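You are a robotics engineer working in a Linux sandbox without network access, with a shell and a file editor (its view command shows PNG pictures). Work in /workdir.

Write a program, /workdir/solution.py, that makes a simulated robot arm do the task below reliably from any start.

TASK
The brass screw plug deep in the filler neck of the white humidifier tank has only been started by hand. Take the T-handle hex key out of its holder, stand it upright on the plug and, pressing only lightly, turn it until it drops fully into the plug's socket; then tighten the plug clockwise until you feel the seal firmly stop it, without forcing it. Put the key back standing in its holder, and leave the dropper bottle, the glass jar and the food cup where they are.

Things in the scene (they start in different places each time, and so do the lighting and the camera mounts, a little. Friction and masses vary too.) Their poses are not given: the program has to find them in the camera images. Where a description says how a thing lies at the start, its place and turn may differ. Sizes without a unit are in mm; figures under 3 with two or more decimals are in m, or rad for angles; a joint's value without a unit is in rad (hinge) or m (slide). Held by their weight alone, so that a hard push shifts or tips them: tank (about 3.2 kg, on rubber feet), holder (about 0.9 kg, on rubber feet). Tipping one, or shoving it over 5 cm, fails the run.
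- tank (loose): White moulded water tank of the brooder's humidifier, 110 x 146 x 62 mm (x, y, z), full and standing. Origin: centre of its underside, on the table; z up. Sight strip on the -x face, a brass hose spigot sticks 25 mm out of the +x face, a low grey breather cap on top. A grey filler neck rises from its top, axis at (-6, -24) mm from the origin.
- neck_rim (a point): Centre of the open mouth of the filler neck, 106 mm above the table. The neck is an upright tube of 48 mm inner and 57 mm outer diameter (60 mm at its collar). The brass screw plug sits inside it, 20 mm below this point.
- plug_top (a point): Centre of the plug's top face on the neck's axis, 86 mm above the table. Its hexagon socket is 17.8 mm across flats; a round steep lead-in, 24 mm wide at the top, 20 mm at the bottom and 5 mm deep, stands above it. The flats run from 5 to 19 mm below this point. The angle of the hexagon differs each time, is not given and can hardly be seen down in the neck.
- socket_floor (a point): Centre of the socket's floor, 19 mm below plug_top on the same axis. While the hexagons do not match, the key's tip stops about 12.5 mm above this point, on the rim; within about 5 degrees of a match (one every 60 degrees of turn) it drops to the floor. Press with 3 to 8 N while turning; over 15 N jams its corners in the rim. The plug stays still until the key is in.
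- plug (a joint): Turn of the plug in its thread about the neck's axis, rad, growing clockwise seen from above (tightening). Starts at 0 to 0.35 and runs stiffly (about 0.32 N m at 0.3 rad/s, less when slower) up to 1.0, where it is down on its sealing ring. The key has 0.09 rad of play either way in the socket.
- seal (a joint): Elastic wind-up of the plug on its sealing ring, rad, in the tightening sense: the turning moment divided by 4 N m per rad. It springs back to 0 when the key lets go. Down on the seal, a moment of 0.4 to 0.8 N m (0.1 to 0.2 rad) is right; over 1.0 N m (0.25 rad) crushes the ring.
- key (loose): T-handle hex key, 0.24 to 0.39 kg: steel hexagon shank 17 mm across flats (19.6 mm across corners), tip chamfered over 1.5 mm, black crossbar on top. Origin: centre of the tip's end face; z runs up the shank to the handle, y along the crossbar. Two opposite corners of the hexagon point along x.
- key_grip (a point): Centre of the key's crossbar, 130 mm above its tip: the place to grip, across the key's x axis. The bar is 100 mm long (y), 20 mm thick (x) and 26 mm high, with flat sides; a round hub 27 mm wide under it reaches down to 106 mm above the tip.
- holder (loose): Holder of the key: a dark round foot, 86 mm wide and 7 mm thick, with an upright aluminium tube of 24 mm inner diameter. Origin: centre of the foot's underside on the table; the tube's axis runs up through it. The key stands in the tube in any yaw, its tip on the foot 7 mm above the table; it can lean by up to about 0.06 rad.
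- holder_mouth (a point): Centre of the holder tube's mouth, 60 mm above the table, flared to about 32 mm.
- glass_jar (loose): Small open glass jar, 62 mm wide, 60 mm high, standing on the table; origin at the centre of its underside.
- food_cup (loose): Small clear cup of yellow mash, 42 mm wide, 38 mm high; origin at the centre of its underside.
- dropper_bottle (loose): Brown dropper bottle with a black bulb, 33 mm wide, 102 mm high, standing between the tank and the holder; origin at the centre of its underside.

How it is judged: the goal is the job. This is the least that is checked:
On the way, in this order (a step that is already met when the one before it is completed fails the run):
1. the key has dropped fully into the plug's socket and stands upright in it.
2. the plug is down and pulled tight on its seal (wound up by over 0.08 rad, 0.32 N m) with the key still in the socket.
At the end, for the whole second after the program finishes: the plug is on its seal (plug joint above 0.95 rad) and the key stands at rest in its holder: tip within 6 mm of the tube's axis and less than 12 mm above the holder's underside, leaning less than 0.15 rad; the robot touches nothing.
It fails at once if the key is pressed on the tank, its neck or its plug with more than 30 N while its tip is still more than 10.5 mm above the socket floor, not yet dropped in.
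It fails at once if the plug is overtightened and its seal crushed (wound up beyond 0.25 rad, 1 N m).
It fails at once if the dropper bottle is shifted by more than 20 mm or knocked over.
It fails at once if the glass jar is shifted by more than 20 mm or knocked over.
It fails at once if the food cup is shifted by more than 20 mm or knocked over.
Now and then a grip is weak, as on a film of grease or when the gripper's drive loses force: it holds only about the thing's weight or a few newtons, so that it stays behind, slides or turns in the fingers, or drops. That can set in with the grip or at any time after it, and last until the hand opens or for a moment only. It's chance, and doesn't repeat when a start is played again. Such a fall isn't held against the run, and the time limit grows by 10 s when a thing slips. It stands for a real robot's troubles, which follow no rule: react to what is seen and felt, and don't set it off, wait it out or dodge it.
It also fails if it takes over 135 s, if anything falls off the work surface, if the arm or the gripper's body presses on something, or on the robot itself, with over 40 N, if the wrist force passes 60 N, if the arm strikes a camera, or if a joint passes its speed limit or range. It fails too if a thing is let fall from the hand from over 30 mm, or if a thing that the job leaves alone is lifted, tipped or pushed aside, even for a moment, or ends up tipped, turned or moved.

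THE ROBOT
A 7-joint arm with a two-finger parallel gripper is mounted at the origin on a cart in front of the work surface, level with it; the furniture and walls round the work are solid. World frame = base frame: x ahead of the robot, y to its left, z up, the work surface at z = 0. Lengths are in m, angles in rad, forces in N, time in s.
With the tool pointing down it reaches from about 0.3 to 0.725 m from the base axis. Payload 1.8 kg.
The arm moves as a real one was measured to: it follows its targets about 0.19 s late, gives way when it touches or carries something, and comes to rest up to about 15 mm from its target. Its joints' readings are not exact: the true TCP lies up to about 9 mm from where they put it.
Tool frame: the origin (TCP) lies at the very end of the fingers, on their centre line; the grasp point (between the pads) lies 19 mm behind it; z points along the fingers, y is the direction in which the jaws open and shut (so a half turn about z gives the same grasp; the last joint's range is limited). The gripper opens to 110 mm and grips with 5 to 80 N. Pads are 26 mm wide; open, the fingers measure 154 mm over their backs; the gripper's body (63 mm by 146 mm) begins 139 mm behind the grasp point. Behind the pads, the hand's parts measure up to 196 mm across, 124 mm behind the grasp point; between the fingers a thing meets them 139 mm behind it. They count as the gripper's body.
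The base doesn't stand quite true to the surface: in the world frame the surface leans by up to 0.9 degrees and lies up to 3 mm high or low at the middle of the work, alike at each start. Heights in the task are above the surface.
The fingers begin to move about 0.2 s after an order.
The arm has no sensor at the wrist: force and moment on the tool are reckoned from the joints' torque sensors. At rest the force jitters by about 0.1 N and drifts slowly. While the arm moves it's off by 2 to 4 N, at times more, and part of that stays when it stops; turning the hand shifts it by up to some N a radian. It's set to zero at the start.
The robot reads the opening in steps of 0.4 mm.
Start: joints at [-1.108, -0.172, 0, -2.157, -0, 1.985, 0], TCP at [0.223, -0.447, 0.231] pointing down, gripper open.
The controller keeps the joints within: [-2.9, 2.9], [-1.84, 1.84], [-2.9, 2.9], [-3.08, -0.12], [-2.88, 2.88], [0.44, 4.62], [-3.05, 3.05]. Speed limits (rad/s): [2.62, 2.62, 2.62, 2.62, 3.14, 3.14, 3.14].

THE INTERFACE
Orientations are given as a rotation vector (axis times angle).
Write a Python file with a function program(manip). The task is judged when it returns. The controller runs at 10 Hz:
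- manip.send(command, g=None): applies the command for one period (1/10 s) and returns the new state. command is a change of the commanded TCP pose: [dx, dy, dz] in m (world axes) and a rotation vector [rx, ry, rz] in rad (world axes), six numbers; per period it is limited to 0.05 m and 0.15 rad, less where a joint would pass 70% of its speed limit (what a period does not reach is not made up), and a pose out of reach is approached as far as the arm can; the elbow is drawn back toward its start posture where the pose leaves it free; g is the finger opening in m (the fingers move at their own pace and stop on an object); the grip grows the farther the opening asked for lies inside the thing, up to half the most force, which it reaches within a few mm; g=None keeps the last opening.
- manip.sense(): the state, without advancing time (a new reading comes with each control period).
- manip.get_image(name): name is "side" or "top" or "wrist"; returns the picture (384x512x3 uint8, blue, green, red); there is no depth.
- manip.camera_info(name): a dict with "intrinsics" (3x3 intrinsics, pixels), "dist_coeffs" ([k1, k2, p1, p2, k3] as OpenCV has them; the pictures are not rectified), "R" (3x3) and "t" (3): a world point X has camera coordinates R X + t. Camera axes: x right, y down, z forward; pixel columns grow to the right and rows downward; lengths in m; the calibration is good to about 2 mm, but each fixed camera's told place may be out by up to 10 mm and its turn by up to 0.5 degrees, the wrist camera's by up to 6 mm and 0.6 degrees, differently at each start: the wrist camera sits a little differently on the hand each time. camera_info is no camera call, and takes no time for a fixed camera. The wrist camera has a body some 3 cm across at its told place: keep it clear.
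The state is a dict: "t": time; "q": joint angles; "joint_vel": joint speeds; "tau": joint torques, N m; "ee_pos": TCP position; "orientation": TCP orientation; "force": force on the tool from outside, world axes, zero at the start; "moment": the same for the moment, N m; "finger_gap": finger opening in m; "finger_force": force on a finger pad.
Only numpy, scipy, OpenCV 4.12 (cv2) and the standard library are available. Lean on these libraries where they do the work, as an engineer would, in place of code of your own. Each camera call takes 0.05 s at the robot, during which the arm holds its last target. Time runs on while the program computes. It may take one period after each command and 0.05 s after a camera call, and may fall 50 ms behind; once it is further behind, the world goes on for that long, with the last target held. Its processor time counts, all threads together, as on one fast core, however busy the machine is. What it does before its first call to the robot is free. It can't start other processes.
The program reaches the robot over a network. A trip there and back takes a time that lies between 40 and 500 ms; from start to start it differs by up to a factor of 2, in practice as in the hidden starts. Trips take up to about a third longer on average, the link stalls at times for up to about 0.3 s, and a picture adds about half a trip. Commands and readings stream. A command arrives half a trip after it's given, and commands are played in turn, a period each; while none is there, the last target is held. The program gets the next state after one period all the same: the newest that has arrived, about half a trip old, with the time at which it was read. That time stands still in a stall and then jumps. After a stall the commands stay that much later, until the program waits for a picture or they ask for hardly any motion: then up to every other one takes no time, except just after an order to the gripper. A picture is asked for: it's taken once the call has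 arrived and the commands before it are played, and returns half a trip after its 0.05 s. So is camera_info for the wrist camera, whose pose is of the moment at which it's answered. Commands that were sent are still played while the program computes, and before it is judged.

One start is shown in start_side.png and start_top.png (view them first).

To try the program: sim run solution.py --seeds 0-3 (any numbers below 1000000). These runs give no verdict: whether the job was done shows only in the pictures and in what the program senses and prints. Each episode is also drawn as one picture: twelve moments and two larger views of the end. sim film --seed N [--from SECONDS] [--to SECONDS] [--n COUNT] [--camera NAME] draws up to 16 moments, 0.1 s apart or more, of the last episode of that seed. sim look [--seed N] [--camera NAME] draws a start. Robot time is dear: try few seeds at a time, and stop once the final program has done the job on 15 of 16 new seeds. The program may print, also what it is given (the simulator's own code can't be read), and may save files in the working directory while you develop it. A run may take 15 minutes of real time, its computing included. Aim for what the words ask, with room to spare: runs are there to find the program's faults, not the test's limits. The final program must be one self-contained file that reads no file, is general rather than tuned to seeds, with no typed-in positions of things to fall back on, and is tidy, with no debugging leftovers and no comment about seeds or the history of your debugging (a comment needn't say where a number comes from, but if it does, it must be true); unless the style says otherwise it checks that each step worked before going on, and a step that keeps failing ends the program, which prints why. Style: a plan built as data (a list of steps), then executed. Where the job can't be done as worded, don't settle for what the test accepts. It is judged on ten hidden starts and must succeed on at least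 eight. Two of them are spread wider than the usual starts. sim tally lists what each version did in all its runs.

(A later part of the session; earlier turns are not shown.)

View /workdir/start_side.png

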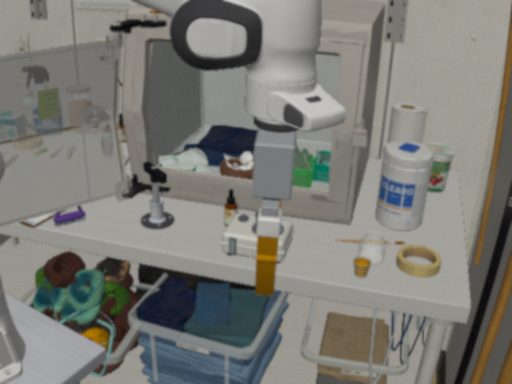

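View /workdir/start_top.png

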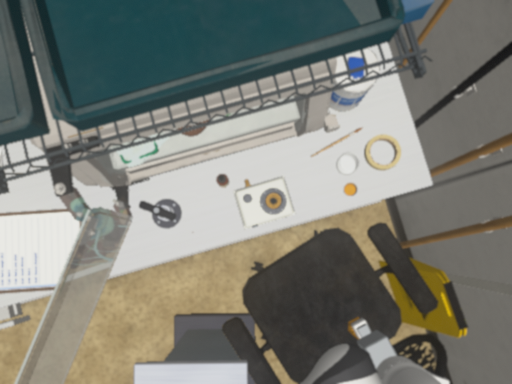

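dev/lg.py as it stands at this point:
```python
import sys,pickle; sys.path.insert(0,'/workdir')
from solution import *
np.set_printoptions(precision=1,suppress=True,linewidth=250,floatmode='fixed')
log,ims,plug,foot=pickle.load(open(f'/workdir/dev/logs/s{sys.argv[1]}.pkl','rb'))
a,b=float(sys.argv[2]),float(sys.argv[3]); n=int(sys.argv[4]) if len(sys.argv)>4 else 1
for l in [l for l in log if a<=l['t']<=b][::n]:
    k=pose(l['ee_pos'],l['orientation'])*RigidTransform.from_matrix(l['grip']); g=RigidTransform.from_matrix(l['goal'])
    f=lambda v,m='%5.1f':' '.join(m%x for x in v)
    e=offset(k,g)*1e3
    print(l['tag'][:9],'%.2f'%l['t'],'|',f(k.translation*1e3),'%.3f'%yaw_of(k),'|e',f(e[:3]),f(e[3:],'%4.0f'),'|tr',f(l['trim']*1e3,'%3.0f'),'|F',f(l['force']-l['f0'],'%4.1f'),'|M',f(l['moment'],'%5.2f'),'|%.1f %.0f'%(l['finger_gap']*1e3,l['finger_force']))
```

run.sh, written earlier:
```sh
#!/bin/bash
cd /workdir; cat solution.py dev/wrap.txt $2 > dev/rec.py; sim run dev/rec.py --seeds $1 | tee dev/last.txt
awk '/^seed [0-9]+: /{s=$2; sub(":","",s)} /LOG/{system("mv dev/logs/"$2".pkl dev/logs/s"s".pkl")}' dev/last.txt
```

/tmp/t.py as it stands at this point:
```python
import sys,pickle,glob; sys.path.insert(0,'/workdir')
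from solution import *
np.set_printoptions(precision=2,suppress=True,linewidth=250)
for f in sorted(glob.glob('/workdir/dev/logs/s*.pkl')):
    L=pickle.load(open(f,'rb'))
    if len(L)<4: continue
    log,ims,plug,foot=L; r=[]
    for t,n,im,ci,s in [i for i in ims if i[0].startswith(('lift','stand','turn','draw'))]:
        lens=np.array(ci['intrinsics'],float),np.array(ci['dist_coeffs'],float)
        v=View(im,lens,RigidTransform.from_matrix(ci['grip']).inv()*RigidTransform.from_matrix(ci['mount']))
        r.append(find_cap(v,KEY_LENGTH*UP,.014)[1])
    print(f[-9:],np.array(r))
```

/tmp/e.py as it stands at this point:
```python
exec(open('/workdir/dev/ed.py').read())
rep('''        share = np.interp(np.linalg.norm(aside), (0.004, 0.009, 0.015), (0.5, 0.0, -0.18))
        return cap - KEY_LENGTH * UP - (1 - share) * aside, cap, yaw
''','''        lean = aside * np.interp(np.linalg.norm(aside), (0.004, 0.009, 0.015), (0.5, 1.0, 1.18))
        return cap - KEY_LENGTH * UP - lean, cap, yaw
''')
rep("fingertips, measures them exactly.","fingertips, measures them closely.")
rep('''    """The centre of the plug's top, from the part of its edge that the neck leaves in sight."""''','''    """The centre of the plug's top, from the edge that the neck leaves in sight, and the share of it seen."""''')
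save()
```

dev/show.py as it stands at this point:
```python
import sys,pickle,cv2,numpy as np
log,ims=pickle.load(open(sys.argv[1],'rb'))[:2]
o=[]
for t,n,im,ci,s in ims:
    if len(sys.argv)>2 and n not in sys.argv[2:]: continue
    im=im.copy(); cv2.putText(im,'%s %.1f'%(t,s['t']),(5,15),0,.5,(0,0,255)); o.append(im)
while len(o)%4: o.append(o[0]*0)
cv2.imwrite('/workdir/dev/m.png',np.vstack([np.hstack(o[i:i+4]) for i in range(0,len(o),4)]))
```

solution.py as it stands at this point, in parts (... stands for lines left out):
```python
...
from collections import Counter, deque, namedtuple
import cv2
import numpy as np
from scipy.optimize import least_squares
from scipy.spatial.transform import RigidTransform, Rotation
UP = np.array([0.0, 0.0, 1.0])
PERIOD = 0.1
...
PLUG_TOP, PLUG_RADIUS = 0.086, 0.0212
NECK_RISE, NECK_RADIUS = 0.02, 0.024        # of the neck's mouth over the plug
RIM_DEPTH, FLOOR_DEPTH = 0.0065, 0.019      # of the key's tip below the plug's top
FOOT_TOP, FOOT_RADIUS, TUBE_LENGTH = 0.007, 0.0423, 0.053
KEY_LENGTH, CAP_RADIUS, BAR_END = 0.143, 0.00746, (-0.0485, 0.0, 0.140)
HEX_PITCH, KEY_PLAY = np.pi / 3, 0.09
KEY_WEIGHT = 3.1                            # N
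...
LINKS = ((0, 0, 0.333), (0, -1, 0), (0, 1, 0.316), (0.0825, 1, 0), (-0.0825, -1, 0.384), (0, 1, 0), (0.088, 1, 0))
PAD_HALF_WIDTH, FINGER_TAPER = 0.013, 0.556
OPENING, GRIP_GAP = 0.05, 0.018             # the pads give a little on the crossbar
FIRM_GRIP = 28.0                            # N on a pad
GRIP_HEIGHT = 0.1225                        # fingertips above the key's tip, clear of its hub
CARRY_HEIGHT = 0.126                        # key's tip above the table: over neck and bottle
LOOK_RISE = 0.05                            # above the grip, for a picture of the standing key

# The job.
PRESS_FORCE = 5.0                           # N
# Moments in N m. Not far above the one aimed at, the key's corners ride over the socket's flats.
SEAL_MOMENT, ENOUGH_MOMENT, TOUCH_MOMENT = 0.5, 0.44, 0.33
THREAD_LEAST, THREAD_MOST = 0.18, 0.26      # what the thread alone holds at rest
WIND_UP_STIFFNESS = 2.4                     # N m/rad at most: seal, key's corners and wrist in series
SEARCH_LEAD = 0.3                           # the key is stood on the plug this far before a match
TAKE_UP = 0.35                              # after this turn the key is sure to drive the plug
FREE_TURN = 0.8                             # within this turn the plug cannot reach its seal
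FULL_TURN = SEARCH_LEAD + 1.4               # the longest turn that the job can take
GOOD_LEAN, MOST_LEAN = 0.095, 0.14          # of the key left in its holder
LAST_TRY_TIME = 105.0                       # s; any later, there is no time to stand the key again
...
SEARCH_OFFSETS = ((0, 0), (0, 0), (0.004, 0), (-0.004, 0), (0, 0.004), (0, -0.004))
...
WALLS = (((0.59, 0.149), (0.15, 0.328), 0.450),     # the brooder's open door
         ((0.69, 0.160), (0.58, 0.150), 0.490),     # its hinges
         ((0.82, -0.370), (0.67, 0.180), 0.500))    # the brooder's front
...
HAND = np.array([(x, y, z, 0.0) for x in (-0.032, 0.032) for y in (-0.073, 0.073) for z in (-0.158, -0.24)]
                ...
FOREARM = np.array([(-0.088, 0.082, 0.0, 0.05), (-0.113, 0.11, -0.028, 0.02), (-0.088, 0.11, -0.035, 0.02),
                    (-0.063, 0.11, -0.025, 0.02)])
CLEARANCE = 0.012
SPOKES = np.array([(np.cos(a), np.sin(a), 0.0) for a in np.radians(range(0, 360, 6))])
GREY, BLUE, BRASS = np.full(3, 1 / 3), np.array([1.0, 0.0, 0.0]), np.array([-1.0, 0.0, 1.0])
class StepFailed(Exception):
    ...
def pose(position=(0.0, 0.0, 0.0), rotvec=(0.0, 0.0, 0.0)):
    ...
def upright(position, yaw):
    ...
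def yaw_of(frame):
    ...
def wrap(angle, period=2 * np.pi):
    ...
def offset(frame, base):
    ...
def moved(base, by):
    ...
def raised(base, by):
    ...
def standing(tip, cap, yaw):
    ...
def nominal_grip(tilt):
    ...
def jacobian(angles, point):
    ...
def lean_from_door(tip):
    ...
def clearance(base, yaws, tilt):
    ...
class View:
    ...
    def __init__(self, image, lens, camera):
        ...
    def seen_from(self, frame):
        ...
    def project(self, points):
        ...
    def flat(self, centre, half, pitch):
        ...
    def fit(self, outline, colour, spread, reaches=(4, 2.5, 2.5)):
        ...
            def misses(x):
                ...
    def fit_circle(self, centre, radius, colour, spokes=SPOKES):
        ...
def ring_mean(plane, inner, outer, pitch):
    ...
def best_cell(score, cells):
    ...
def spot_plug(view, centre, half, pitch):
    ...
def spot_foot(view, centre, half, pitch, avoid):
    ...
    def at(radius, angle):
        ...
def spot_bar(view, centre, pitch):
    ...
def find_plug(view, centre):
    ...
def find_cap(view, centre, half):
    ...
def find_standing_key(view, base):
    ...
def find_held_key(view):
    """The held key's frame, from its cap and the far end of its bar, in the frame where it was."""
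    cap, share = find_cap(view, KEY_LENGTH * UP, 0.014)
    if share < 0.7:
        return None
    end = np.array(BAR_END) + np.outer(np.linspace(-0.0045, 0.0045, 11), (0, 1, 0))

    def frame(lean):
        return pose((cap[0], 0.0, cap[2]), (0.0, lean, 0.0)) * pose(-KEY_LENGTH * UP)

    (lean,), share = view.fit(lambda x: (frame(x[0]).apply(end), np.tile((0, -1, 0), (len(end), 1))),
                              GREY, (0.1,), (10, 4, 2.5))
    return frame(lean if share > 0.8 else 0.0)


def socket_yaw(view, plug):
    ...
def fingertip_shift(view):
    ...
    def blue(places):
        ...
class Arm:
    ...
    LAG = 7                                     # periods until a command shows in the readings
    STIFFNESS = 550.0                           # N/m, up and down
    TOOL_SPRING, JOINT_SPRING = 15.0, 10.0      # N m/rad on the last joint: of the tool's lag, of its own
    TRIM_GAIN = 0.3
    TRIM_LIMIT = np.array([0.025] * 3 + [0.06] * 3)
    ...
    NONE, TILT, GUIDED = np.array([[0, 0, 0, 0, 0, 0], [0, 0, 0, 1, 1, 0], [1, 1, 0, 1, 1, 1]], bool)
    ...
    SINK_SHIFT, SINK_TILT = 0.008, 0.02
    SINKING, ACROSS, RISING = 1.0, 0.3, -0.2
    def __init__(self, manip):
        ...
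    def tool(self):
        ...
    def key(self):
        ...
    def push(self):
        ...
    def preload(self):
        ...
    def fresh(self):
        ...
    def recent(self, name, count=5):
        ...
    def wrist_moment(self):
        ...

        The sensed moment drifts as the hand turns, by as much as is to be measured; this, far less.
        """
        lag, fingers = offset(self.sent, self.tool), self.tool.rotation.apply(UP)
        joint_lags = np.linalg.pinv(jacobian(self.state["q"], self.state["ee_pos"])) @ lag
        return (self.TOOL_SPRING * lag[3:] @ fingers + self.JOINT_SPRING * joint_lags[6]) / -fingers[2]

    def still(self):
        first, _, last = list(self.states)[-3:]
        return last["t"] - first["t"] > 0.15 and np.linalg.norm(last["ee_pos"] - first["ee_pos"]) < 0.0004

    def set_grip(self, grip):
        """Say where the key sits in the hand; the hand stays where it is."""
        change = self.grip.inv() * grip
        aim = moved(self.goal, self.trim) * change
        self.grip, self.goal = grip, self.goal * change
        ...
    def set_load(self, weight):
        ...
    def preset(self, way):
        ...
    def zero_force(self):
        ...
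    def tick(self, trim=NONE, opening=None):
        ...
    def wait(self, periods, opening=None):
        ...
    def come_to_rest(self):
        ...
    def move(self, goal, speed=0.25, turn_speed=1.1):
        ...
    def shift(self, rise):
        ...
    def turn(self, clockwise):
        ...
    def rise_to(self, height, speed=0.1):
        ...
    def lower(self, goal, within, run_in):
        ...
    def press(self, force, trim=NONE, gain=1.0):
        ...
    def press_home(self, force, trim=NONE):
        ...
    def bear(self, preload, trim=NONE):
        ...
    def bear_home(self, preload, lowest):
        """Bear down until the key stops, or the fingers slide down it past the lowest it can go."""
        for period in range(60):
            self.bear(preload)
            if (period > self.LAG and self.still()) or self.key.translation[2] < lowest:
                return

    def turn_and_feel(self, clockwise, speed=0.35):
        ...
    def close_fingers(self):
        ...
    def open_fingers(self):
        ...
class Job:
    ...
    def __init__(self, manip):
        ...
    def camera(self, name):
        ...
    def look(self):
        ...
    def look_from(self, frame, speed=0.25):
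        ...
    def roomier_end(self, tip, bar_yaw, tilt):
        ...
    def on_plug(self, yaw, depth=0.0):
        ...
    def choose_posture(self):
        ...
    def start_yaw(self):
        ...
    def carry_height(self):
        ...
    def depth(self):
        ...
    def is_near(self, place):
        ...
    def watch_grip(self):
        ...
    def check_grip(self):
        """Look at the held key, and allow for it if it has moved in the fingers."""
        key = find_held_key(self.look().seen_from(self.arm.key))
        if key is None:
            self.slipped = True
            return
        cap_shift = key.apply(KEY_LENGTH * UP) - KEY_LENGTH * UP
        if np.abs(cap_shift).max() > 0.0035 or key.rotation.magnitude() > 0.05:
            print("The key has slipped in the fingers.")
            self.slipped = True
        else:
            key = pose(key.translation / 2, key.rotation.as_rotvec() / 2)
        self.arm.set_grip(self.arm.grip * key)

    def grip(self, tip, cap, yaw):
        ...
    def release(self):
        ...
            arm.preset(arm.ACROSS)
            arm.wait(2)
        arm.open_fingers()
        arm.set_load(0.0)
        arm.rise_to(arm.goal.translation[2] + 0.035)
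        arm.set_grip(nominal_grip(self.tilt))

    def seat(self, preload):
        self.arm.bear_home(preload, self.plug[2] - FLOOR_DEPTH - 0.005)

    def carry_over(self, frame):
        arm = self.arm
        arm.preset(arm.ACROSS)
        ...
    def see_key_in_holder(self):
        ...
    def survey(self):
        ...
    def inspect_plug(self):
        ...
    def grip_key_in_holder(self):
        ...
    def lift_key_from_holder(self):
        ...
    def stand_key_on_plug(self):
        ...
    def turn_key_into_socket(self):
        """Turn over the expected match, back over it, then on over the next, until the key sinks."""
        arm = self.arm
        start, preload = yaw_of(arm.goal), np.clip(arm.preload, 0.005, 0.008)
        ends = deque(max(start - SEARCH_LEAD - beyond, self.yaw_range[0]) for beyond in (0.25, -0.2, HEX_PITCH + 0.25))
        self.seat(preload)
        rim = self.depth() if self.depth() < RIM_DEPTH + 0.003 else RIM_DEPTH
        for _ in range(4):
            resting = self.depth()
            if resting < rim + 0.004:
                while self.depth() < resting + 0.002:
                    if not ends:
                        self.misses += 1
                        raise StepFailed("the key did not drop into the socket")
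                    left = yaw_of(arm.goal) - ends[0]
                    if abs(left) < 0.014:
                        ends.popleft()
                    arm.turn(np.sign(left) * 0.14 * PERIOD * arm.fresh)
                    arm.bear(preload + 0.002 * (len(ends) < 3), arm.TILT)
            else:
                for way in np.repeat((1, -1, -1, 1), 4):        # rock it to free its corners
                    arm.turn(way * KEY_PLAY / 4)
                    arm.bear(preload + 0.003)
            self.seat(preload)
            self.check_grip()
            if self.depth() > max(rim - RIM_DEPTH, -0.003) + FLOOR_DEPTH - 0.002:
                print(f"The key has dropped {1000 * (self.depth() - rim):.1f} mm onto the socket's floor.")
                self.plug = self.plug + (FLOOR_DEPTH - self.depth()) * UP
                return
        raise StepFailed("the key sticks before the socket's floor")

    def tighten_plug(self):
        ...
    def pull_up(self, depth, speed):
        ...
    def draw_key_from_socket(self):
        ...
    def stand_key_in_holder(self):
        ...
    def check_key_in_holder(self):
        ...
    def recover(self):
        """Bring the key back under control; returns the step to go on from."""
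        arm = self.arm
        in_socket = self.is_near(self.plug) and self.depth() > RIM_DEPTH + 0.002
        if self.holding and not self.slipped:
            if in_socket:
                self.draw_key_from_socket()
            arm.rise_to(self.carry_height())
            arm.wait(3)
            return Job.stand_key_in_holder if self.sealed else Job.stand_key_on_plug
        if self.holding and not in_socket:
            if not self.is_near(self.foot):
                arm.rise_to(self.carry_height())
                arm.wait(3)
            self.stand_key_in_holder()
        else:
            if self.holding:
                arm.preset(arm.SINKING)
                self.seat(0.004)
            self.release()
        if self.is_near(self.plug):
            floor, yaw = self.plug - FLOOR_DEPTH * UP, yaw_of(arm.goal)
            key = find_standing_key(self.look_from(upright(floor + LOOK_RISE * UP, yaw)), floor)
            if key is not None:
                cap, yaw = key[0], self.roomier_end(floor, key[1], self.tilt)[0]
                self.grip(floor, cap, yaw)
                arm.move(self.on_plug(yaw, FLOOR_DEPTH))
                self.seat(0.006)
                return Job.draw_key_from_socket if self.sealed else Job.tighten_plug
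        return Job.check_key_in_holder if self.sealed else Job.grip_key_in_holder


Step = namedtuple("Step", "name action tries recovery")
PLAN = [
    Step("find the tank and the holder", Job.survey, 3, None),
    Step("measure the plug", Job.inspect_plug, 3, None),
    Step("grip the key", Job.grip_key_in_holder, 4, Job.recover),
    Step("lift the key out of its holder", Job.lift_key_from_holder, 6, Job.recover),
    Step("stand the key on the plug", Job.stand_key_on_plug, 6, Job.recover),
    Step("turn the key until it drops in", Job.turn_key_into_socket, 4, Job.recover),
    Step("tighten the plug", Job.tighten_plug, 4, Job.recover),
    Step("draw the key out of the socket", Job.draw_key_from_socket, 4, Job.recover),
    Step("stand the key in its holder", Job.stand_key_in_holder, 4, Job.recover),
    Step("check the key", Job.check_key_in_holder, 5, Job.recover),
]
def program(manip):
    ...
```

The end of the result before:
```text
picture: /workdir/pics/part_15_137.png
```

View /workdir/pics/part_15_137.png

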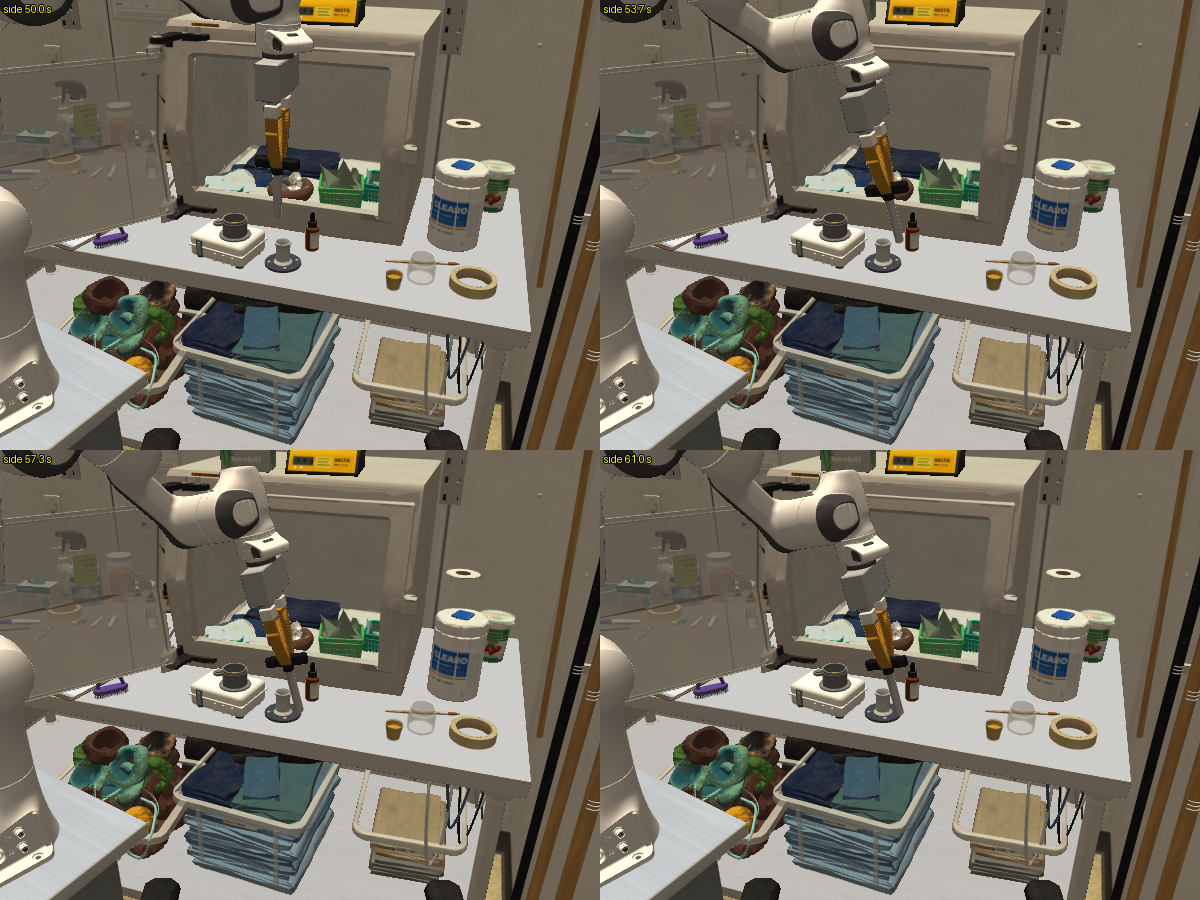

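```bash
cd /workdir && cat > /tmp/t.py <<'E'
import sys,pickle,glob; sys.path.insert(0,'/workdir')
from solution import *
np.set_printoptions(precision=3,suppress=True,linewidth=250)
for f in sorted(glob.glob('/workdir/dev/logs/s*.pkl')):
    L=pickle.load(open(f,'rb'))
    if len(L)<4: continue
    log,ims,plug,foot=L; r=[]
    for t,n,im,ci,s in [i for i in ims if i[0].startswith(('lift','stand','turn','draw'))]:
        lens=np.array(ci['intrinsics'],float),np.array(ci['dist_coeffs'],float)
        k=find_held_key(View(im,lens,RigidTransform.from_matrix(ci['grip']).inv()*RigidTransform.from_matrix(ci['mount'])))
        r.append(np.nan if k is None else k.rotation.as_rotvec()[1])
    print(f[-9:],np.array(r))
E
python3 /tmp/t.py > /tmp/a; cat > /tmp/e.py <<'E'
exec(open('/workdir/dev/ed.py').read())
rep('''                              GREY, (0.1,), (10, 4, 2.5))
    return frame(lean if share > 0.8 else 0.0)
''','''                              GREY, (0.05,), (2.5, 2.5))
    # The key hangs or stands nearly upright: a larger lean is the edge of something dark behind it.
    return frame(lean if share > 0.8 and abs(lean) < 0.055 else 0.0)
''')
rep('''        if np.abs(cap_shift).max() > 0.0035 or key.rotation.magnitude() > 0.05:
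''','''        if np.abs(cap_shift).max() > 0.0035:
''')
save()
E
python3 /tmp/e.py; python3 /tmp/t.py > /tmp/b; paste -d'\n' /tmp/a /tmp/b; dev/run.sh 137 | grep -v " s  "; python3 /tmp/t.py | grep s137
```

```text
gs/s0.pkl [ 0.    -0.005 -0.005 -0.008 -0.006]
gs/s0.pkl [ 0.    -0.005 -0.005 -0.008 -0.006]
gs/s1.pkl [-0.002  0.001  0.    -0.012 -0.006]
gs/s1.pkl [-0.002  0.001  0.006 -0.012 -0.006]
/s103.pkl [ 0.003  0.     0.002 -0.011  0.   ]
/s103.pkl [ 0.003  0.     0.002 -0.011 -0.007]
/s110.pkl [-0.002]
/s110.pkl [-0.002]
/s114.pkl []
/s114.pkl []
/s125.pkl [-0.014 -0.016 -0.009 -0.007 -0.002]
/s125.pkl [-0.014 -0.016 -0.009 -0.006 -0.002]
/s127.pkl [-0.015 -0.018 -0.015 -0.01  -0.004]
/s127.pkl [-0.015 -0.018 -0.015 -0.01  -0.004]
s/s14.pkl [0.005 0.003 0.004 0.001 0.004]
s/s14.pkl [0.006 0.002 0.004 0.    0.004]
s/s15.pkl [-0.    -0.001 -0.    -0.003 -0.007]
s/s15.pkl [-0.    -0.001 -0.    -0.003 -0.006]
gs/s2.pkl [ 0.004  0.007 -0.001  0.002  0.002]
gs/s2.pkl [ 0.003  0.007 -0.002  0.002  0.003]
s/s23.pkl [   nan -0.01   0.005  0.007 -0.012 -0.009 -0.001 -0.003]
s/s23.pkl [   nan -0.01   0.005  0.007 -0.012 -0.009 -0.001 -0.003]
gs/s3.pkl [-0.003  0.001  0.004 -0.011 -0.022]
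gs/s3.pkl [-0.003  0.001  0.004 -0.011 -0.021]
s/s30.pkl [-0.021 -0.013 -0.01  -0.026 -0.028 -0.022]
s/s30.pkl [-0.021 -0.013 -0.01  -0.026 -0.028 -0.022]
s/s31.pkl [-0.011 -0.008 -0.027 -0.006 -0.007]
s/s31.pkl [-0.011 -0.008 -0.027 -0.006 -0.007]
gs/s4.pkl [-0.005 -0.002  0.005 -0.003  0.003]
gs/s4.pkl [-0.006 -0.002  0.005 -0.004  0.003]
gs/s5.pkl [-0.011  0.003 -0.011 -0.014 -0.011]
gs/s5.pkl [-0.011  0.003 -0.011 -0.013 -0.011]
gs/s6.pkl [ 0.     0.001 -0.014 -0.008  0.013  0.008  0.005  0.003  0.001 -0.004]
gs/s6.pkl [ 0.     0.001 -0.014 -0.009  0.013  0.008  0.005  0.003  0.001 -0.003]
s/s63.pkl [ 0.    -0.008  0.006 -0.015 -0.003]
s/s63.pkl [ 0.    -0.008  0.006 -0.015 -0.003]
seed 137: ran (62.03 s, 0.42 s of it while the program computed)
  peaks (forces smoothed over 0.04 s; joint_speed as a share of its limit): {'wrist_N': 3.99, 'joint_speed': 0.27}
  printed:
    The key has dropped 10.6 mm onto the socket's floor.
    Tightened to 0.45 N m.
    The key stands in its holder, leaning by 0.01 rad.
    The plug is tight and the key is back in its holder.
    LOG 171523
seed 137 drawn, picture: /workdir/pics/film_63_137.png
1 run
/s137.pkl [ 0.     0.002 -0.012 -0.017  0.   ]
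```

```bash
cd /workdir && grep " s  " dev/last.txt; python3 dev/lg.py 137 22 42 4 | cut -c1-75,108-
```

```text
      0.0 s  find the tank and the holder
      0.9 s  measure the plug
      4.9 s  grip the key
     12.2 s  lift the key out of its holder
     15.1 s  stand the key on the plug
     22.6 s  turn the key until it drops in
     27.8 s  tighten the plug
     42.0 s  draw the key out of the socket
     46.0 s  stand the key in its holder
     58.5 s  check the key
stand the 22.01 | 561.8 -55.3  80.4 -0.147 |e  -1.1  -0.0   1.7   -0   -2  |F  0.6 -0.4  2.0 |M -0.03  0.07 -0.03 |17.7 40
stand the 22.41 | 562.1 -55.3  80.3 -0.147 |e  -0.9   0.0   3.7   -0   -3  |F  0.3 -0.0  3.3 |M -0.02  0.19 -0.04 |17.7 40
turn the  22.82 | 562.3 -55.3  80.1 -0.147 |e  -0.6  -0.0   5.0   -0   -3  |F  0.1  0.0  4.6 |M -0.01  0.29 -0.04 |17.7 40
turn the  23.22 | 562.5 -55.2  79.9 -0.147 |e  -0.5   0.1   4.9   -0   -4  |F  0.0  0.1  5.4 |M  0.01  0.36 -0.05 |17.7 40
turn the  23.62 | 562.5 -55.3  79.9 -0.147 |e  -0.4   0.0   5.0   -0   -4  |F  0.0  0.1  5.3 |M  0.01  0.37 -0.05 |17.7 40
turn the  24.02 | 562.5 -55.2  79.9 -0.147 |e  -0.4   0.1   5.0   -0   -4  |F  0.1 -0.1  5.6 |M  0.00  0.38 -0.05 |17.7 40
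turn the  24.43 | 562.5 -55.2  79.9 -0.173 |e  -0.4   0.1   5.0    3   -4  |F  0.4 -0.5  4.8 |M  0.05  0.33 -0.02 |17.7 40
turn the  24.81 | 562.5 -55.1  79.9 -0.225 |e  -0.4   0.2   5.0    3   -4  |F -0.3 -0.8  4.4 |M -0.04  0.23  0.08 |17.7 40
turn the  25.23 | 562.6 -54.7  79.9 -0.284 |e  -0.4   0.5   5.0    3   -4  |F  0.7 -2.2  5.0 |M -0.07  0.32  0.05 |17.7 40
turn the  25.62 | 562.6 -54.5  79.9 -0.341 |e  -0.3   0.7   5.0    3   -4  |F  1.0 -2.2  4.9 |M -0.18  0.32  0.02 |17.7 40
turn the  26.00 | 562.4 -54.4  79.7 -0.394 |e  -0.5   0.9   4.8    3   -4  |F  2.1 -2.3  0.8 |M -0.64 -0.00 -0.05 |17.7 40
turn the  26.42 | 561.2 -54.3  75.9 -0.453 |e  -1.7   1.0   4.9    4    1  |F  1.4 -2.0 -0.0 |M -0.69 -0.34  0.05 |17.7 40
turn the  26.82 | 561.5 -54.3  74.6 -0.490 |e  -1.5   1.0   4.2    4    1  |F  1.5 -2.1 -0.1 |M -0.75 -0.28  0.04 |17.7 40
turn the  27.22 | 561.4 -54.3  72.5 -0.492 |e  -1.5   1.0   5.0    4    3  |F  1.4 -2.1  0.4 |M -0.72 -0.27  0.05 |17.7 40
tighten t 28.18 | 561.9 -54.5  69.0 -0.492 |e  -1.5   1.1   1.7    5    3  |F  1.3 -2.2  1.1 |M -0.71 -0.24  0.07 |17.7 40
tighten t 28.54 | 562.0 -54.1  69.0 -0.479 |e  -1.4   1.5   1.7    4    2  |F  0.9 -3.0  0.5 |M -0.85 -0.29  0.09 |17.7 40
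tighten t 28.98 | 561.9 -54.4  68.9 -0.498 |e  -1.6   1.1   1.6    4    3  |F  1.1 -3.2  1.5 |M -0.48 -0.26  0.13 |17.7 40
tighten t 29.36 | 561.9 -54.4  68.9 -0.502 |e  -1.6   1.2   1.6    4    3  |F  1.2 -3.3  1.4 |M -0.50 -0.25  0.12 |17.7 40
tighten t 29.77 | 561.9 -54.4  68.9 -0.502 |e  -1.6   1.1   1.6    4    3  |F  1.3 -3.2  1.4 |M -0.49 -0.25  0.11 |17.7 40
tighten t 30.17 | 561.9 -54.5  68.9 -0.525 |e  -1.6   1.1   1.5    4    3  |F  1.2 -3.2  1.3 |M -0.51 -0.27  0.12 |17.7 40
tighten t 30.57 | 561.9 -54.4  68.8 -0.589 |e  -1.6   1.2   1.5    4    3  |F  1.0 -2.7  1.4 |M -0.47 -0.18  0.21 |17.7 40
tighten t 30.98 | 561.9 -54.1  68.8 -0.684 |e  -1.5   1.5   1.5    3    3  |F  0.9 -2.0  1.3 |M -0.52 -0.04  0.33 |17.7 40
tighten t 31.37 | 562.0 -54.0  68.8 -0.802 |e  -1.4   1.6   1.5    3    4  |F  1.8 -1.2  1.1 |M -0.58 -0.01  0.32 |17.7 40
tighten t 31.76 | 562.1 -53.9  68.8 -0.930 |e  -1.4   1.7   1.4    2    4  |F  1.9 -2.3  1.1 |M -0.49  0.00  0.33 |17.7 40
tighten t 32.16 | 562.2 -53.9  68.8 -1.058 |e  -1.3   1.7   1.5    2    5  |F  2.5 -3.3  1.5 |M -0.34  0.03  0.27 |17.7 40
tighten t 32.58 | 562.3 -53.9  68.8 -1.173 |e  -1.2   1.7   1.4    2    5  |F  2.0 -3.3  1.7 |M -0.32 -0.01  0.29 |17.7 40
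tighten t 32.98 | 562.3 -53.9  68.8 -1.250 |e  -1.2   1.7   1.4    2    5  |F  2.1 -3.1  1.6 |M -0.33 -0.01  0.26 |17.7 40
tighten t 33.35 | 562.3 -53.9  68.8 -1.286 |e  -1.1   1.7   1.4    2    5  |F  1.9 -2.7  2.0 |M -0.36 -0.00  0.24 |17.7 40
tighten t 33.77 | 562.4 -53.9  68.8 -1.292 |e  -1.1   1.7   1.4    2    5  |F  1.5 -2.7  2.0 |M -0.37 -0.01  0.23 |17.7 40
tighten t 34.16 | 562.3 -53.9  68.7 -1.293 |e  -1.2   1.7   1.4    2    5  |F  1.6 -2.7  1.9 |M -0.36  0.00  0.22 |17.7 40
tighten t 34.56 | 562.4 -53.9  68.7 -1.339 |e  -1.1   1.7   1.4    2    6  |F  2.3 -3.1  1.8 |M -0.36  0.05  0.22 |17.7 40
tighten t 34.97 | 562.5 -53.8  68.8 -1.415 |e  -1.0   1.7   1.4    2    6  |F  2.7 -3.2  1.9 |M -0.34  0.05  0.17 |17.7 40
tighten t 35.36 | 562.5 -53.9  68.8 -1.424 |e  -1.0   1.7   1.4    2    6  |F  2.9 -3.7  2.4 |M -0.29  0.07  0.09 |17.7 40
tighten t 35.77 | 562.5 -53.9  68.8 -1.425 |e  -1.0   1.7   1.4    2    6  |F  2.7 -3.5  2.5 |M -0.29  0.05  0.09 |17.7 40
tighten t 36.17 | 562.5 -53.8  68.7 -1.452 |e  -1.0   1.7   1.4    2    6  |F  2.5 -3.2  2.1 |M -0.35  0.05  0.16 |17.7 40
tighten t 36.58 | 562.5 -53.8  68.7 -1.539 |e  -0.9   1.8   1.4    2    6  |F  2.4 -3.6  2.0 |M -0.34  0.02  0.18 |17.7 40
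tighten t 36.97 | 562.6 -53.8  68.8 -1.552 |e  -0.9   1.7   1.4    2    6  |F  2.4 -3.2  2.0 |M -0.33  0.01  0.25 |17.7 40
tighten t 37.36 | 562.6 -53.8  68.7 -1.553 |e  -0.9   1.7   1.4    2    6  |F  2.4 -3.6  1.9 |M -0.34 -0.00  0.23 |17.7 40
tighten t 37.77 | 562.6 -53.8  68.8 -1.575 |e  -0.9   1.7   1.4    2    6  |F  2.8 -3.5  2.0 |M -0.25 -0.03  0.24 |17.7 40
tighten t 38.17 | 562.6 -53.8  68.7 -1.631 |e  -0.9   1.8   1.4    2    7  |F  3.5 -3.4  1.8 |M -0.21 -0.08  0.29 |17.7 40
tighten t 38.58 | 562.6 -53.8  68.7 -1.637 |e  -0.9   1.8   1.4    2    7  |F  3.0 -3.4  2.0 |M -0.19 -0.13  0.32 |17.7 40
tighten t 38.97 | 562.6 -53.8  68.7 -1.637 |e  -0.9   1.8   1.4    2    7  |F  2.7 -3.3  2.1 |M -0.19 -0.12  0.33 |17.7 40
tighten t 39.38 | 562.6 -53.8  68.7 -1.669 |e  -0.8   1.8   1.4    2    7  |F  3.4 -3.4  2.2 |M -0.15 -0.11  0.32 |17.7 40
tighten t 39.77 | 562.6 -53.8  68.7 -1.675 |e  -0.8   1.8   1.4    2    7  |F  3.2 -3.5  2.3 |M -0.15 -0.12  0.34 |17.7 40
tighten t 40.15 | 562.6 -53.8  68.7 -1.675 |e  -0.9   1.8   1.4    2    7  |F  3.1 -3.5  2.5 |M -0.14 -0.13  0.33 |17.7 40
tighten t 40.58 | 562.6 -53.5  68.7 -1.647 |e  -0.8   2.1   1.4    2    6 -|F  2.8 -4.3  2.1 |M -0.38 -0.04  0.22 |17.7 40
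tighten t 40.98 | 562.5 -53.5  68.7 -1.483 |e  -1.0   2.1   1.3    2    6 -|F  2.8 -3.4  1.5 |M -0.40  0.01 -0.04 |17.7 40
tighten t 41.38 | 562.0 -53.5  68.3 -1.334 |e  -1.5   2.1   1.0    2    6  |F  3.4 -3.1  0.1 |M -0.38 -0.30 -0.07 |17.7 40
tighten t 41.77 | 561.9 -53.5  68.1 -1.312 |e  -1.6   2.1   0.8    2    6  |F  3.0 -2.3 -0.3 |M -0.40 -0.30 -0.03 |17.7 40
```

```bash
cd /workdir && cat > /tmp/e.py <<'E'
exec(open('/workdir/dev/ed.py').read())
rep('''    def still(self):
        first, _, last = list(self.states)[-3:]
        return last["t"] - first["t"] > 0.15 and np.linalg.norm(last["ee_pos"] - first["ee_pos"]) < 0.0004
''','''    def still(self, periods=2):
        first, last = self.states[-1 - periods], self.states[-1]
        watched = last["t"] - first["t"] > (periods - 0.5) * PERIOD
        return watched and np.linalg.norm(last["ee_pos"] - first["ee_pos"]) < 0.0004
''')
rep("(period > self.LAG and self.still())","(period > self.LAG and self.still(4))")
rep('''            self.seat(preload)
            self.check_grip()
''','''            self.seat()
            self.check_grip()
''')
rep("    def seat(self, preload):","    def seat(self, preload=MOST_PRELOAD):")
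rep("self.seat(0.006)","self.seat()")
rep("self.seat(0.004)","self.seat(LEAST_PRELOAD)")
rep("np.clip(arm.preload, 0.005, 0.008)","np.clip(arm.preload, LEAST_PRELOAD, MOST_PRELOAD)")
rep('''# Moments in N m. Not''','''LEAST_PRELOAD, MOST_PRELOAD = 0.005, 0.008  # of the arm's spring, for about that force
# Moments in N m. Not''')
save()
E
python3 /tmp/e.py; awk 'length>120' solution.py; md5sum solution.py; sim run solution.py --seeds 140-143 | grep -v " s  "
```

```text
3f8b192be137b41eade50a771ce5698b  solution.py
seed 140: ran (64.51 s, 0.42 s of it while the program computed)
  peaks (forces smoothed over 0.04 s; joint_speed as a share of its limit): {'wrist_N': 5.23, 'joint_speed': 0.28}
  printed:
    The key has dropped 12.2 mm onto the socket's floor.
    Tightened to 0.44 N m.
    The key stands in its holder, leaning by 0.00 rad.
    The plug is tight and the key is back in its holder.
seed 141: ran (61.82 s, 0.42 s of it while the program computed)
  peaks (forces smoothed over 0.04 s; joint_speed as a share of its limit): {'wrist_N': 5.96, 'joint_speed': 0.38}
  printed:
    The key has dropped 12.1 mm onto the socket's floor.
    Tightened to 0.44 N m.
    The key stands in its holder, leaning by 0.00 rad.
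    The plug is tight and the key is back in its holder.
seed 142: ran (64.38 s, 0.42 s of it while the program computed)
  peaks (forces smoothed over 0.04 s; joint_speed as a share of its limit): {'wrist_N': 5.22, 'joint_speed': 0.44}
  printed:
    The key has dropped 12.3 mm onto the socket's floor.
    Tightened to 0.44 N m.
    The key stands in its holder, leaning by 0.01 rad.
    The plug is tight and the key is back in its holder.
seed 143: ran (63.23 s, 0.42 s of it while the program computed)
  peaks (forces smoothed over 0.04 s; joint_speed as a share of its limit): {'wrist_N': 4.9, 'joint_speed': 0.27}
  printed:
    The key has dropped 12.2 mm onto the socket's floor.
    Tightened to 0.45 N m.
    The key stands in its holder, leaning by 0.01 rad.
    The plug is tight and the key is back in its holder.
seed 140 drawn, picture: /workdir/pics/film_67_140.png
seed 141 drawn, picture: /workdir/pics/film_67_141.png
seed 142 drawn, picture: /workdir/pics/film_67_142.png
seed 143 drawn, picture: /workdir/pics/film_67_143.png
4 run
```

```bash
cd /workdir && md5sum solution.py; sim tally | tail -2; sim run solution.py --seeds 144-147 | grep -v " s  "
```

```text
3f8b192be137b41eade50a771ce5698b  solution.py
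version 24, dev/rec.py: 1 runs, on seeds 137; peak wrist force 4 N, highest fall 0 mm, largest shift of a thing to be left alone 0 mm
version 25, solution.py as it stands: 4 runs, on seeds 140-143; peak wrist force 6 N, highest fall 0 mm, largest shift of a thing to be left alone 0 mm
seed 144: ran (70.75 s, 0.43 s of it while the program computed)
  peaks (forces smoothed over 0.04 s; joint_speed as a share of its limit): {'wrist_N': 3.44, 'joint_speed': 0.41}
  printed:
    The key has dropped 12.5 mm onto the socket's floor.
    Tightened to 0.45 N m.
    The key stands in its holder, leaning by 0.00 rad.
    The plug is tight and the key is back in its holder.
seed 145: ran (62.94 s, 0.43 s of it while the program computed)
  peaks (forces smoothed over 0.04 s; joint_speed as a share of its limit): {'wrist_N': 4.77, 'joint_speed': 0.19}
  printed:
    The key has dropped 12.1 mm onto the socket's floor.
    Tightened to 0.45 N m.
    The key stands in its holder, leaning by 0.01 rad.
    The plug is tight and the key is back in its holder.
seed 146: ran (75.8 s, 0.56 s of it while the program computed)
  peaks (forces smoothed over 0.04 s; joint_speed as a share of its limit): {'wrist_N': 3.63, 'joint_speed': 0.23}
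  printed:
    Could not lift the key out of its holder: the grip is weak.
    Could not lift the key out of its holder: the key has left the fingers.
    The key has dropped 11.6 mm onto the socket's floor.
    Tightened to 0.45 N m.
    The key stands in its holder, leaning by 0.01 rad.
    The plug is tight and the key is back in its holder.
seed 147: ran (70.45 s, 0.41 s of it while the program computed)
  peaks (forces smoothed over 0.04 s; joint_speed as a share of its limit): {'wrist_N': 5.13, 'joint_speed': 0.34}
  printed:
    The key has dropped 13.1 mm onto the socket's floor.
    Tightened to 0.42 N m.
    The key stands in its holder, leaning by 0.01 rad.
    The plug is tight and the key is back in its holder.
seed 144 drawn, picture: /workdir/pics/film_71_144.png
seed 145 drawn, picture: /workdir/pics/film_71_145.png
seed 146 drawn, picture: /workdir/pics/film_71_146.png
seed 147 drawn, picture: /workdir/pics/film_71_147.png
4 run
```

```bash
cd /workdir && sim run solution.py --seeds 148-151 | grep -v " s  "
```

```text
seed 148: ran (63.64 s, 0.38 s of it while the program computed)
  peaks (forces smoothed over 0.04 s; joint_speed as a share of its limit): {'wrist_N': 5.38, 'joint_speed': 0.42}
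  printed:
    The key has dropped 12.3 mm onto the socket's floor.
    Tightened to 0.45 N m.
    The key stands in its holder, leaning by 0.00 rad.
    The plug is tight and the key is back in its holder.
seed 149: ran (66.58 s, 0.42 s of it while the program computed)
  peaks (forces smoothed over 0.04 s; joint_speed as a share of its limit): {'wrist_N': 6.37, 'joint_speed': 0.3}
  printed:
    The key has dropped 11.7 mm onto the socket's floor.
    Tightened to 0.45 N m.
    The key stands in its holder, leaning by 0.01 rad.
    The plug is tight and the key is back in its holder.
seed 150: ran (61.63 s, 0.42 s of it while the program computed)
  peaks (forces smoothed over 0.04 s; joint_speed as a share of its limit): {'wrist_N': 4.38, 'joint_speed': 0.2}
  printed:
    The key has dropped 12.2 mm onto the socket's floor.
    Tightened to 0.44 N m.
    The key stands in its holder, leaning by 0.01 rad.
    The plug is tight and the key is back in its holder.
seed 151: ran (85.66 s, 0.53 s of it while the program computed)
  peaks (forces smoothed over 0.04 s; joint_speed as a share of its limit): {'wrist_N': 4.44, 'joint_speed': 0.39}
  printed:
    The key has slipped in the fingers.
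    Could not lift the key out of its holder: the grip is weak.
    The key has dropped 12.2 mm onto the socket's floor.
    Tightened to 0.43 N m.
    The key stands in its holder, leaning by 0.01 rad.
    The plug is tight and the key is back in its holder.
seed 148 drawn, picture: /workdir/pics/film_75_148.png
seed 149 drawn, picture: /workdir/pics/film_75_149.png
seed 150 drawn, picture: /workdir/pics/film_75_150.png
seed 151 drawn, picture: /workdir/pics/film_75_151.png
4 run
```

```bash
cd /workdir && sim run solution.py --seeds 152-155 | grep -v " s  "; sim tally | tail -26; md5sum solution.py
python3 - <<'E'
import cv2,glob,numpy as np
o=[]
for s in range(140,156):
    f=max(glob.glob(f'/workdir/pics/film_*_{s}.png'),key=lambda f:int(f.split('_')[1])); im=cv2.imread(f)
    t=np.hstack([im[450:675,900:1200],cv2.resize(im[675:,:600],(300,225),interpolation=cv2.INTER_AREA)]); cv2.putText(t,str(s),(230,215),0,.8,(0,0,255),2); o.append(t)
o+=[o[0]*0]*2
cv2.imwrite('/workdir/dev/m.png',np.vstack([np.hstack(o[i:i+3]) for i in range(0,18,3)]))
E
```

View /workdir/dev/m.png

```text
seed 152: ran (60.87 s, 0.41 s of it while the program computed)
  peaks (forces smoothed over 0.04 s; joint_speed as a share of its limit): {'wrist_N': 6.91, 'joint_speed': 0.4}
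  printed:
    The key has dropped 11.9 mm onto the socket's floor.
    Tightened to 0.44 N m.
    The key stands in its holder, leaning by 0.01 rad.
    The plug is tight and the key is back in its holder.
seed 153: ran (64.16 s, 0.4 s of it while the program computed)
  peaks (forces smoothed over 0.04 s; joint_speed as a share of its limit): {'wrist_N': 4.86, 'joint_speed': 0.23}
  printed:
    The key has dropped 12.0 mm onto the socket's floor.
    Tightened to 0.45 N m.
    The key stands in its holder, leaning by 0.01 rad.
    The plug is tight and the key is back in its holder.
seed 154: ran (64.99 s, 0.42 s of it while the program computed)
  peaks (forces smoothed over 0.04 s; joint_speed as a share of its limit): {'wrist_N': 4.67, 'joint_speed': 0.31}
  printed:
    The key has dropped 11.4 mm onto the socket's floor.
    Tightened to 0.46 N m.
    The key stands in its holder, leaning by 0.02 rad.
    The plug is tight and the key is back in its holder.
seed 155: ran (62.42 s, 0.42 s of it while the program computed)
  peaks (forces smoothed over 0.04 s; joint_speed as a share of its limit): {'wrist_N': 4.13, 'joint_speed': 0.23}
  printed:
    The key has dropped 12.1 mm onto the socket's floor.
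    Tightened to 0.44 N m.
    The key stands in its holder, leaning by 0.01 rad.
    The plug is tight and the key is back in its holder.
seed 152 drawn, picture: /workdir/pics/film_79_152.png
seed 153 drawn, picture: /workdir/pics/film_79_153.png
seed 154 drawn, picture: /workdir/pics/film_79_154.png
seed 155 drawn, picture: /workdir/pics/film_79_155.png
4 run
versions 1-13: 23 runs
version 14, dev/rec.py: 1 runs, on seeds 31; peak wrist force 4 N, highest fall 2 mm, largest shift of a thing to be left alone 0 mm
version 15, solution.py: 4 runs, on seeds 100-103; peak wrist force 6 N, highest fall 0 mm, largest shift of a thing to be left alone 0 mm
version 16, dev/rec.py: 1 runs, on seeds 103; peak wrist force 4 N, highest fall 0 mm, largest shift of a thing to be left alone 0 mm
version 17, solution.py: 12 runs, on seeds 104-115; peak wrist force 6 N, highest fall 0 mm, largest shift of a thing to be left alone 0 mm
version 18, dev/rec.py: 1 runs, on seeds 114; peak wrist force 1 N, highest fall 0 mm, largest shift of a thing to be left alone 0 mm
version 19, dev/rec.py: 1 runs, on seeds 110; peak wrist force 4 N, highest fall 0 mm, largest shift of a thing to be left alone 0 mm
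version 20, solution.py: 8 runs, on seeds 120-127; peak wrist force 5 N, highest fall 0 mm, largest shift of a thing to be left alone 0 mm
version 21, dev/rec.py: 1 runs, on seeds 125; peak wrist force 4 N, highest fall 0 mm, largest shift of a thing to be left alone 0 mm
version 22, dev/rec.py: 2 runs, on seeds 125,127; peak wrist force 5 N, highest fall 0 mm, largest shift of a thing to be left alone 0 mm
version 23, solution.py: 8 runs, on seeds 130-137; peak wrist force 5 N, highest fall 0 mm, largest shift of a thing to be left alone 0 mm
version 24, dev/rec.py: 1 runs, on seeds 137; peak wrist force 4 N, highest fall 0 mm, largest shift of a thing to be left alone 0 mm
version 25, solution.py as it stands: 16 runs, on seeds 140-155; peak wrist force 7 N, highest fall 0 mm, largest shift of a thing to be left alone 0 mm
3f8b192be137b41eade50a771ce5698b  solution.py
```

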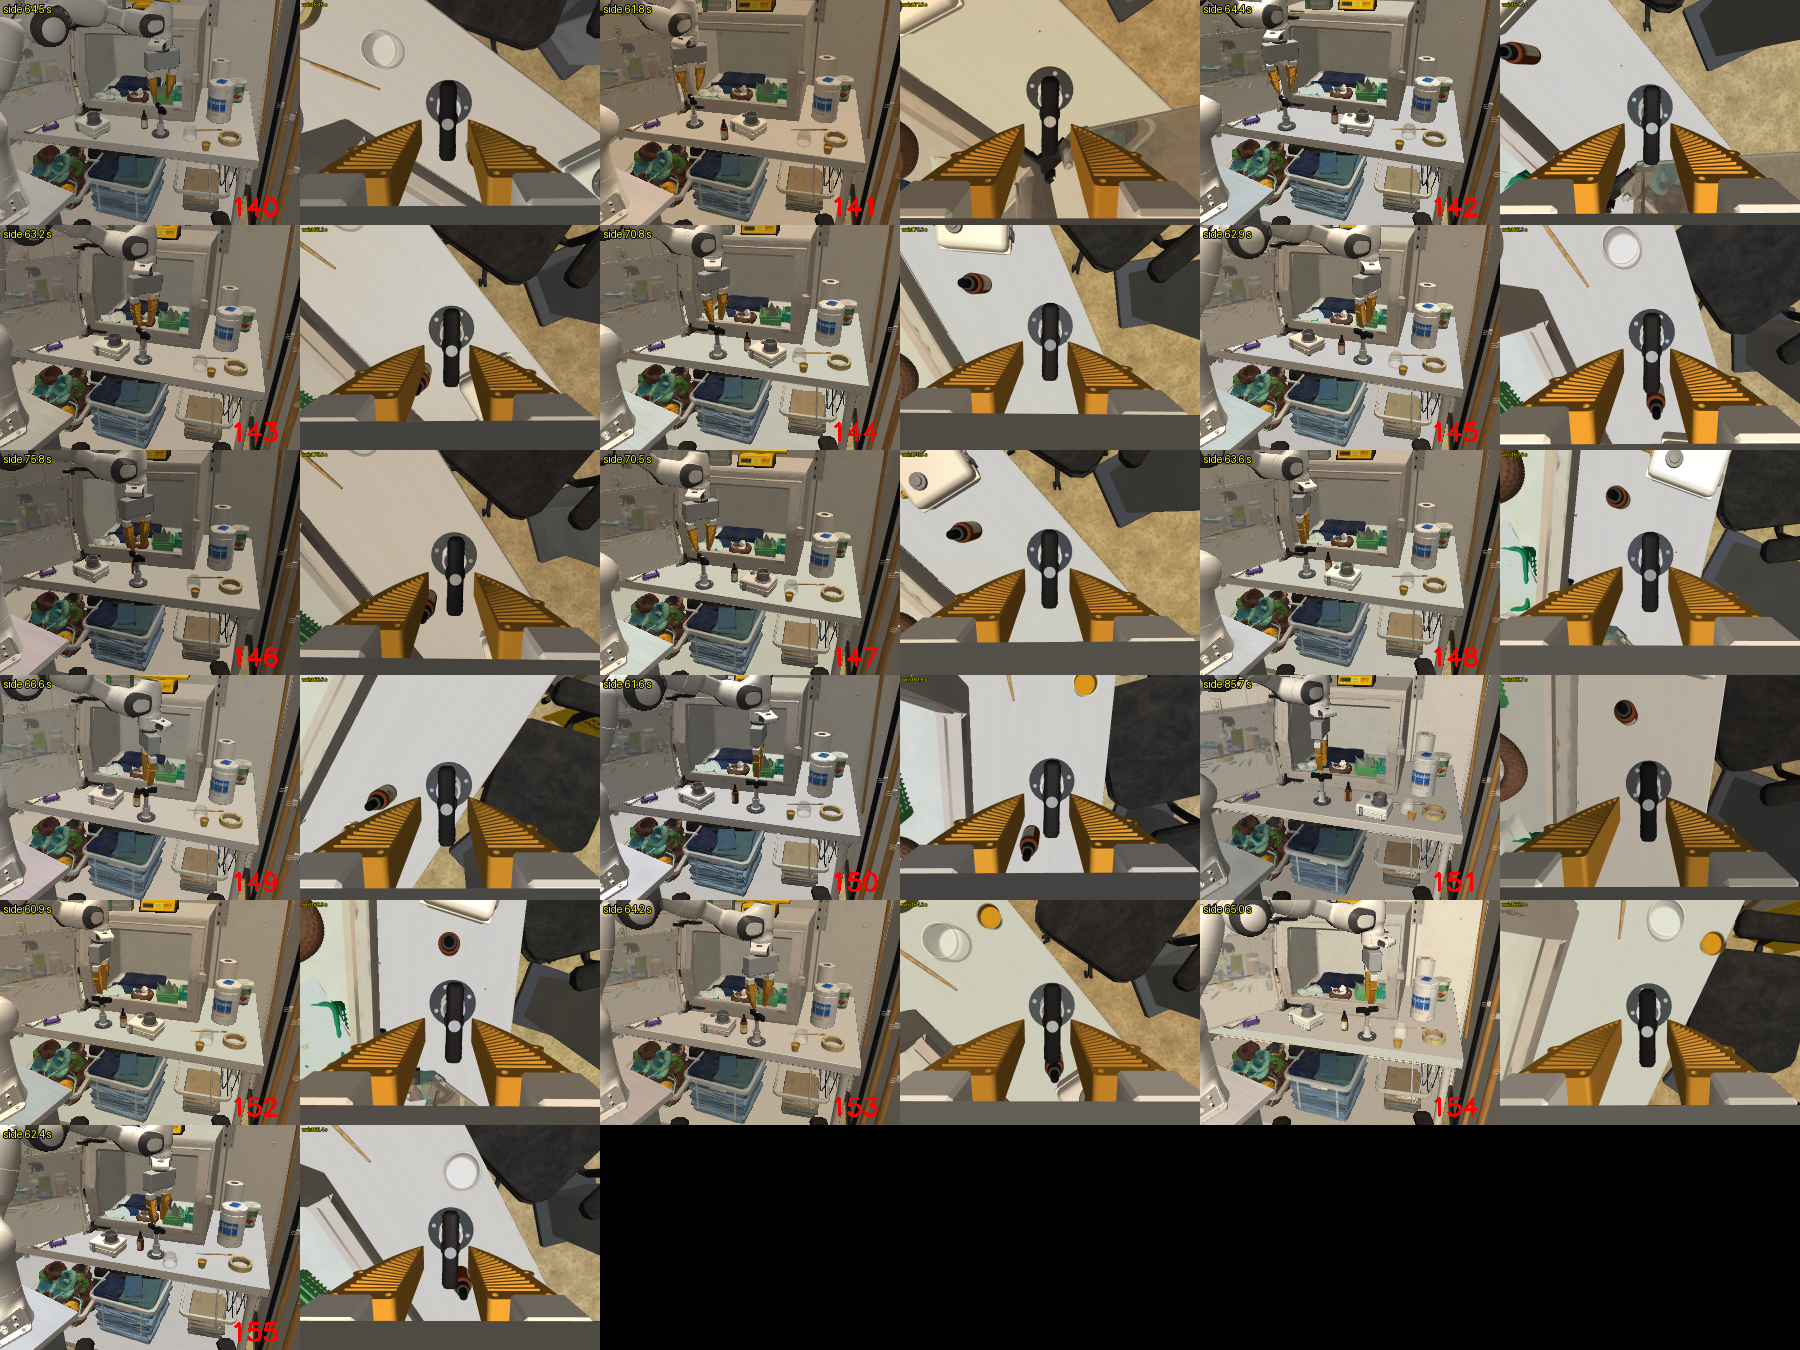

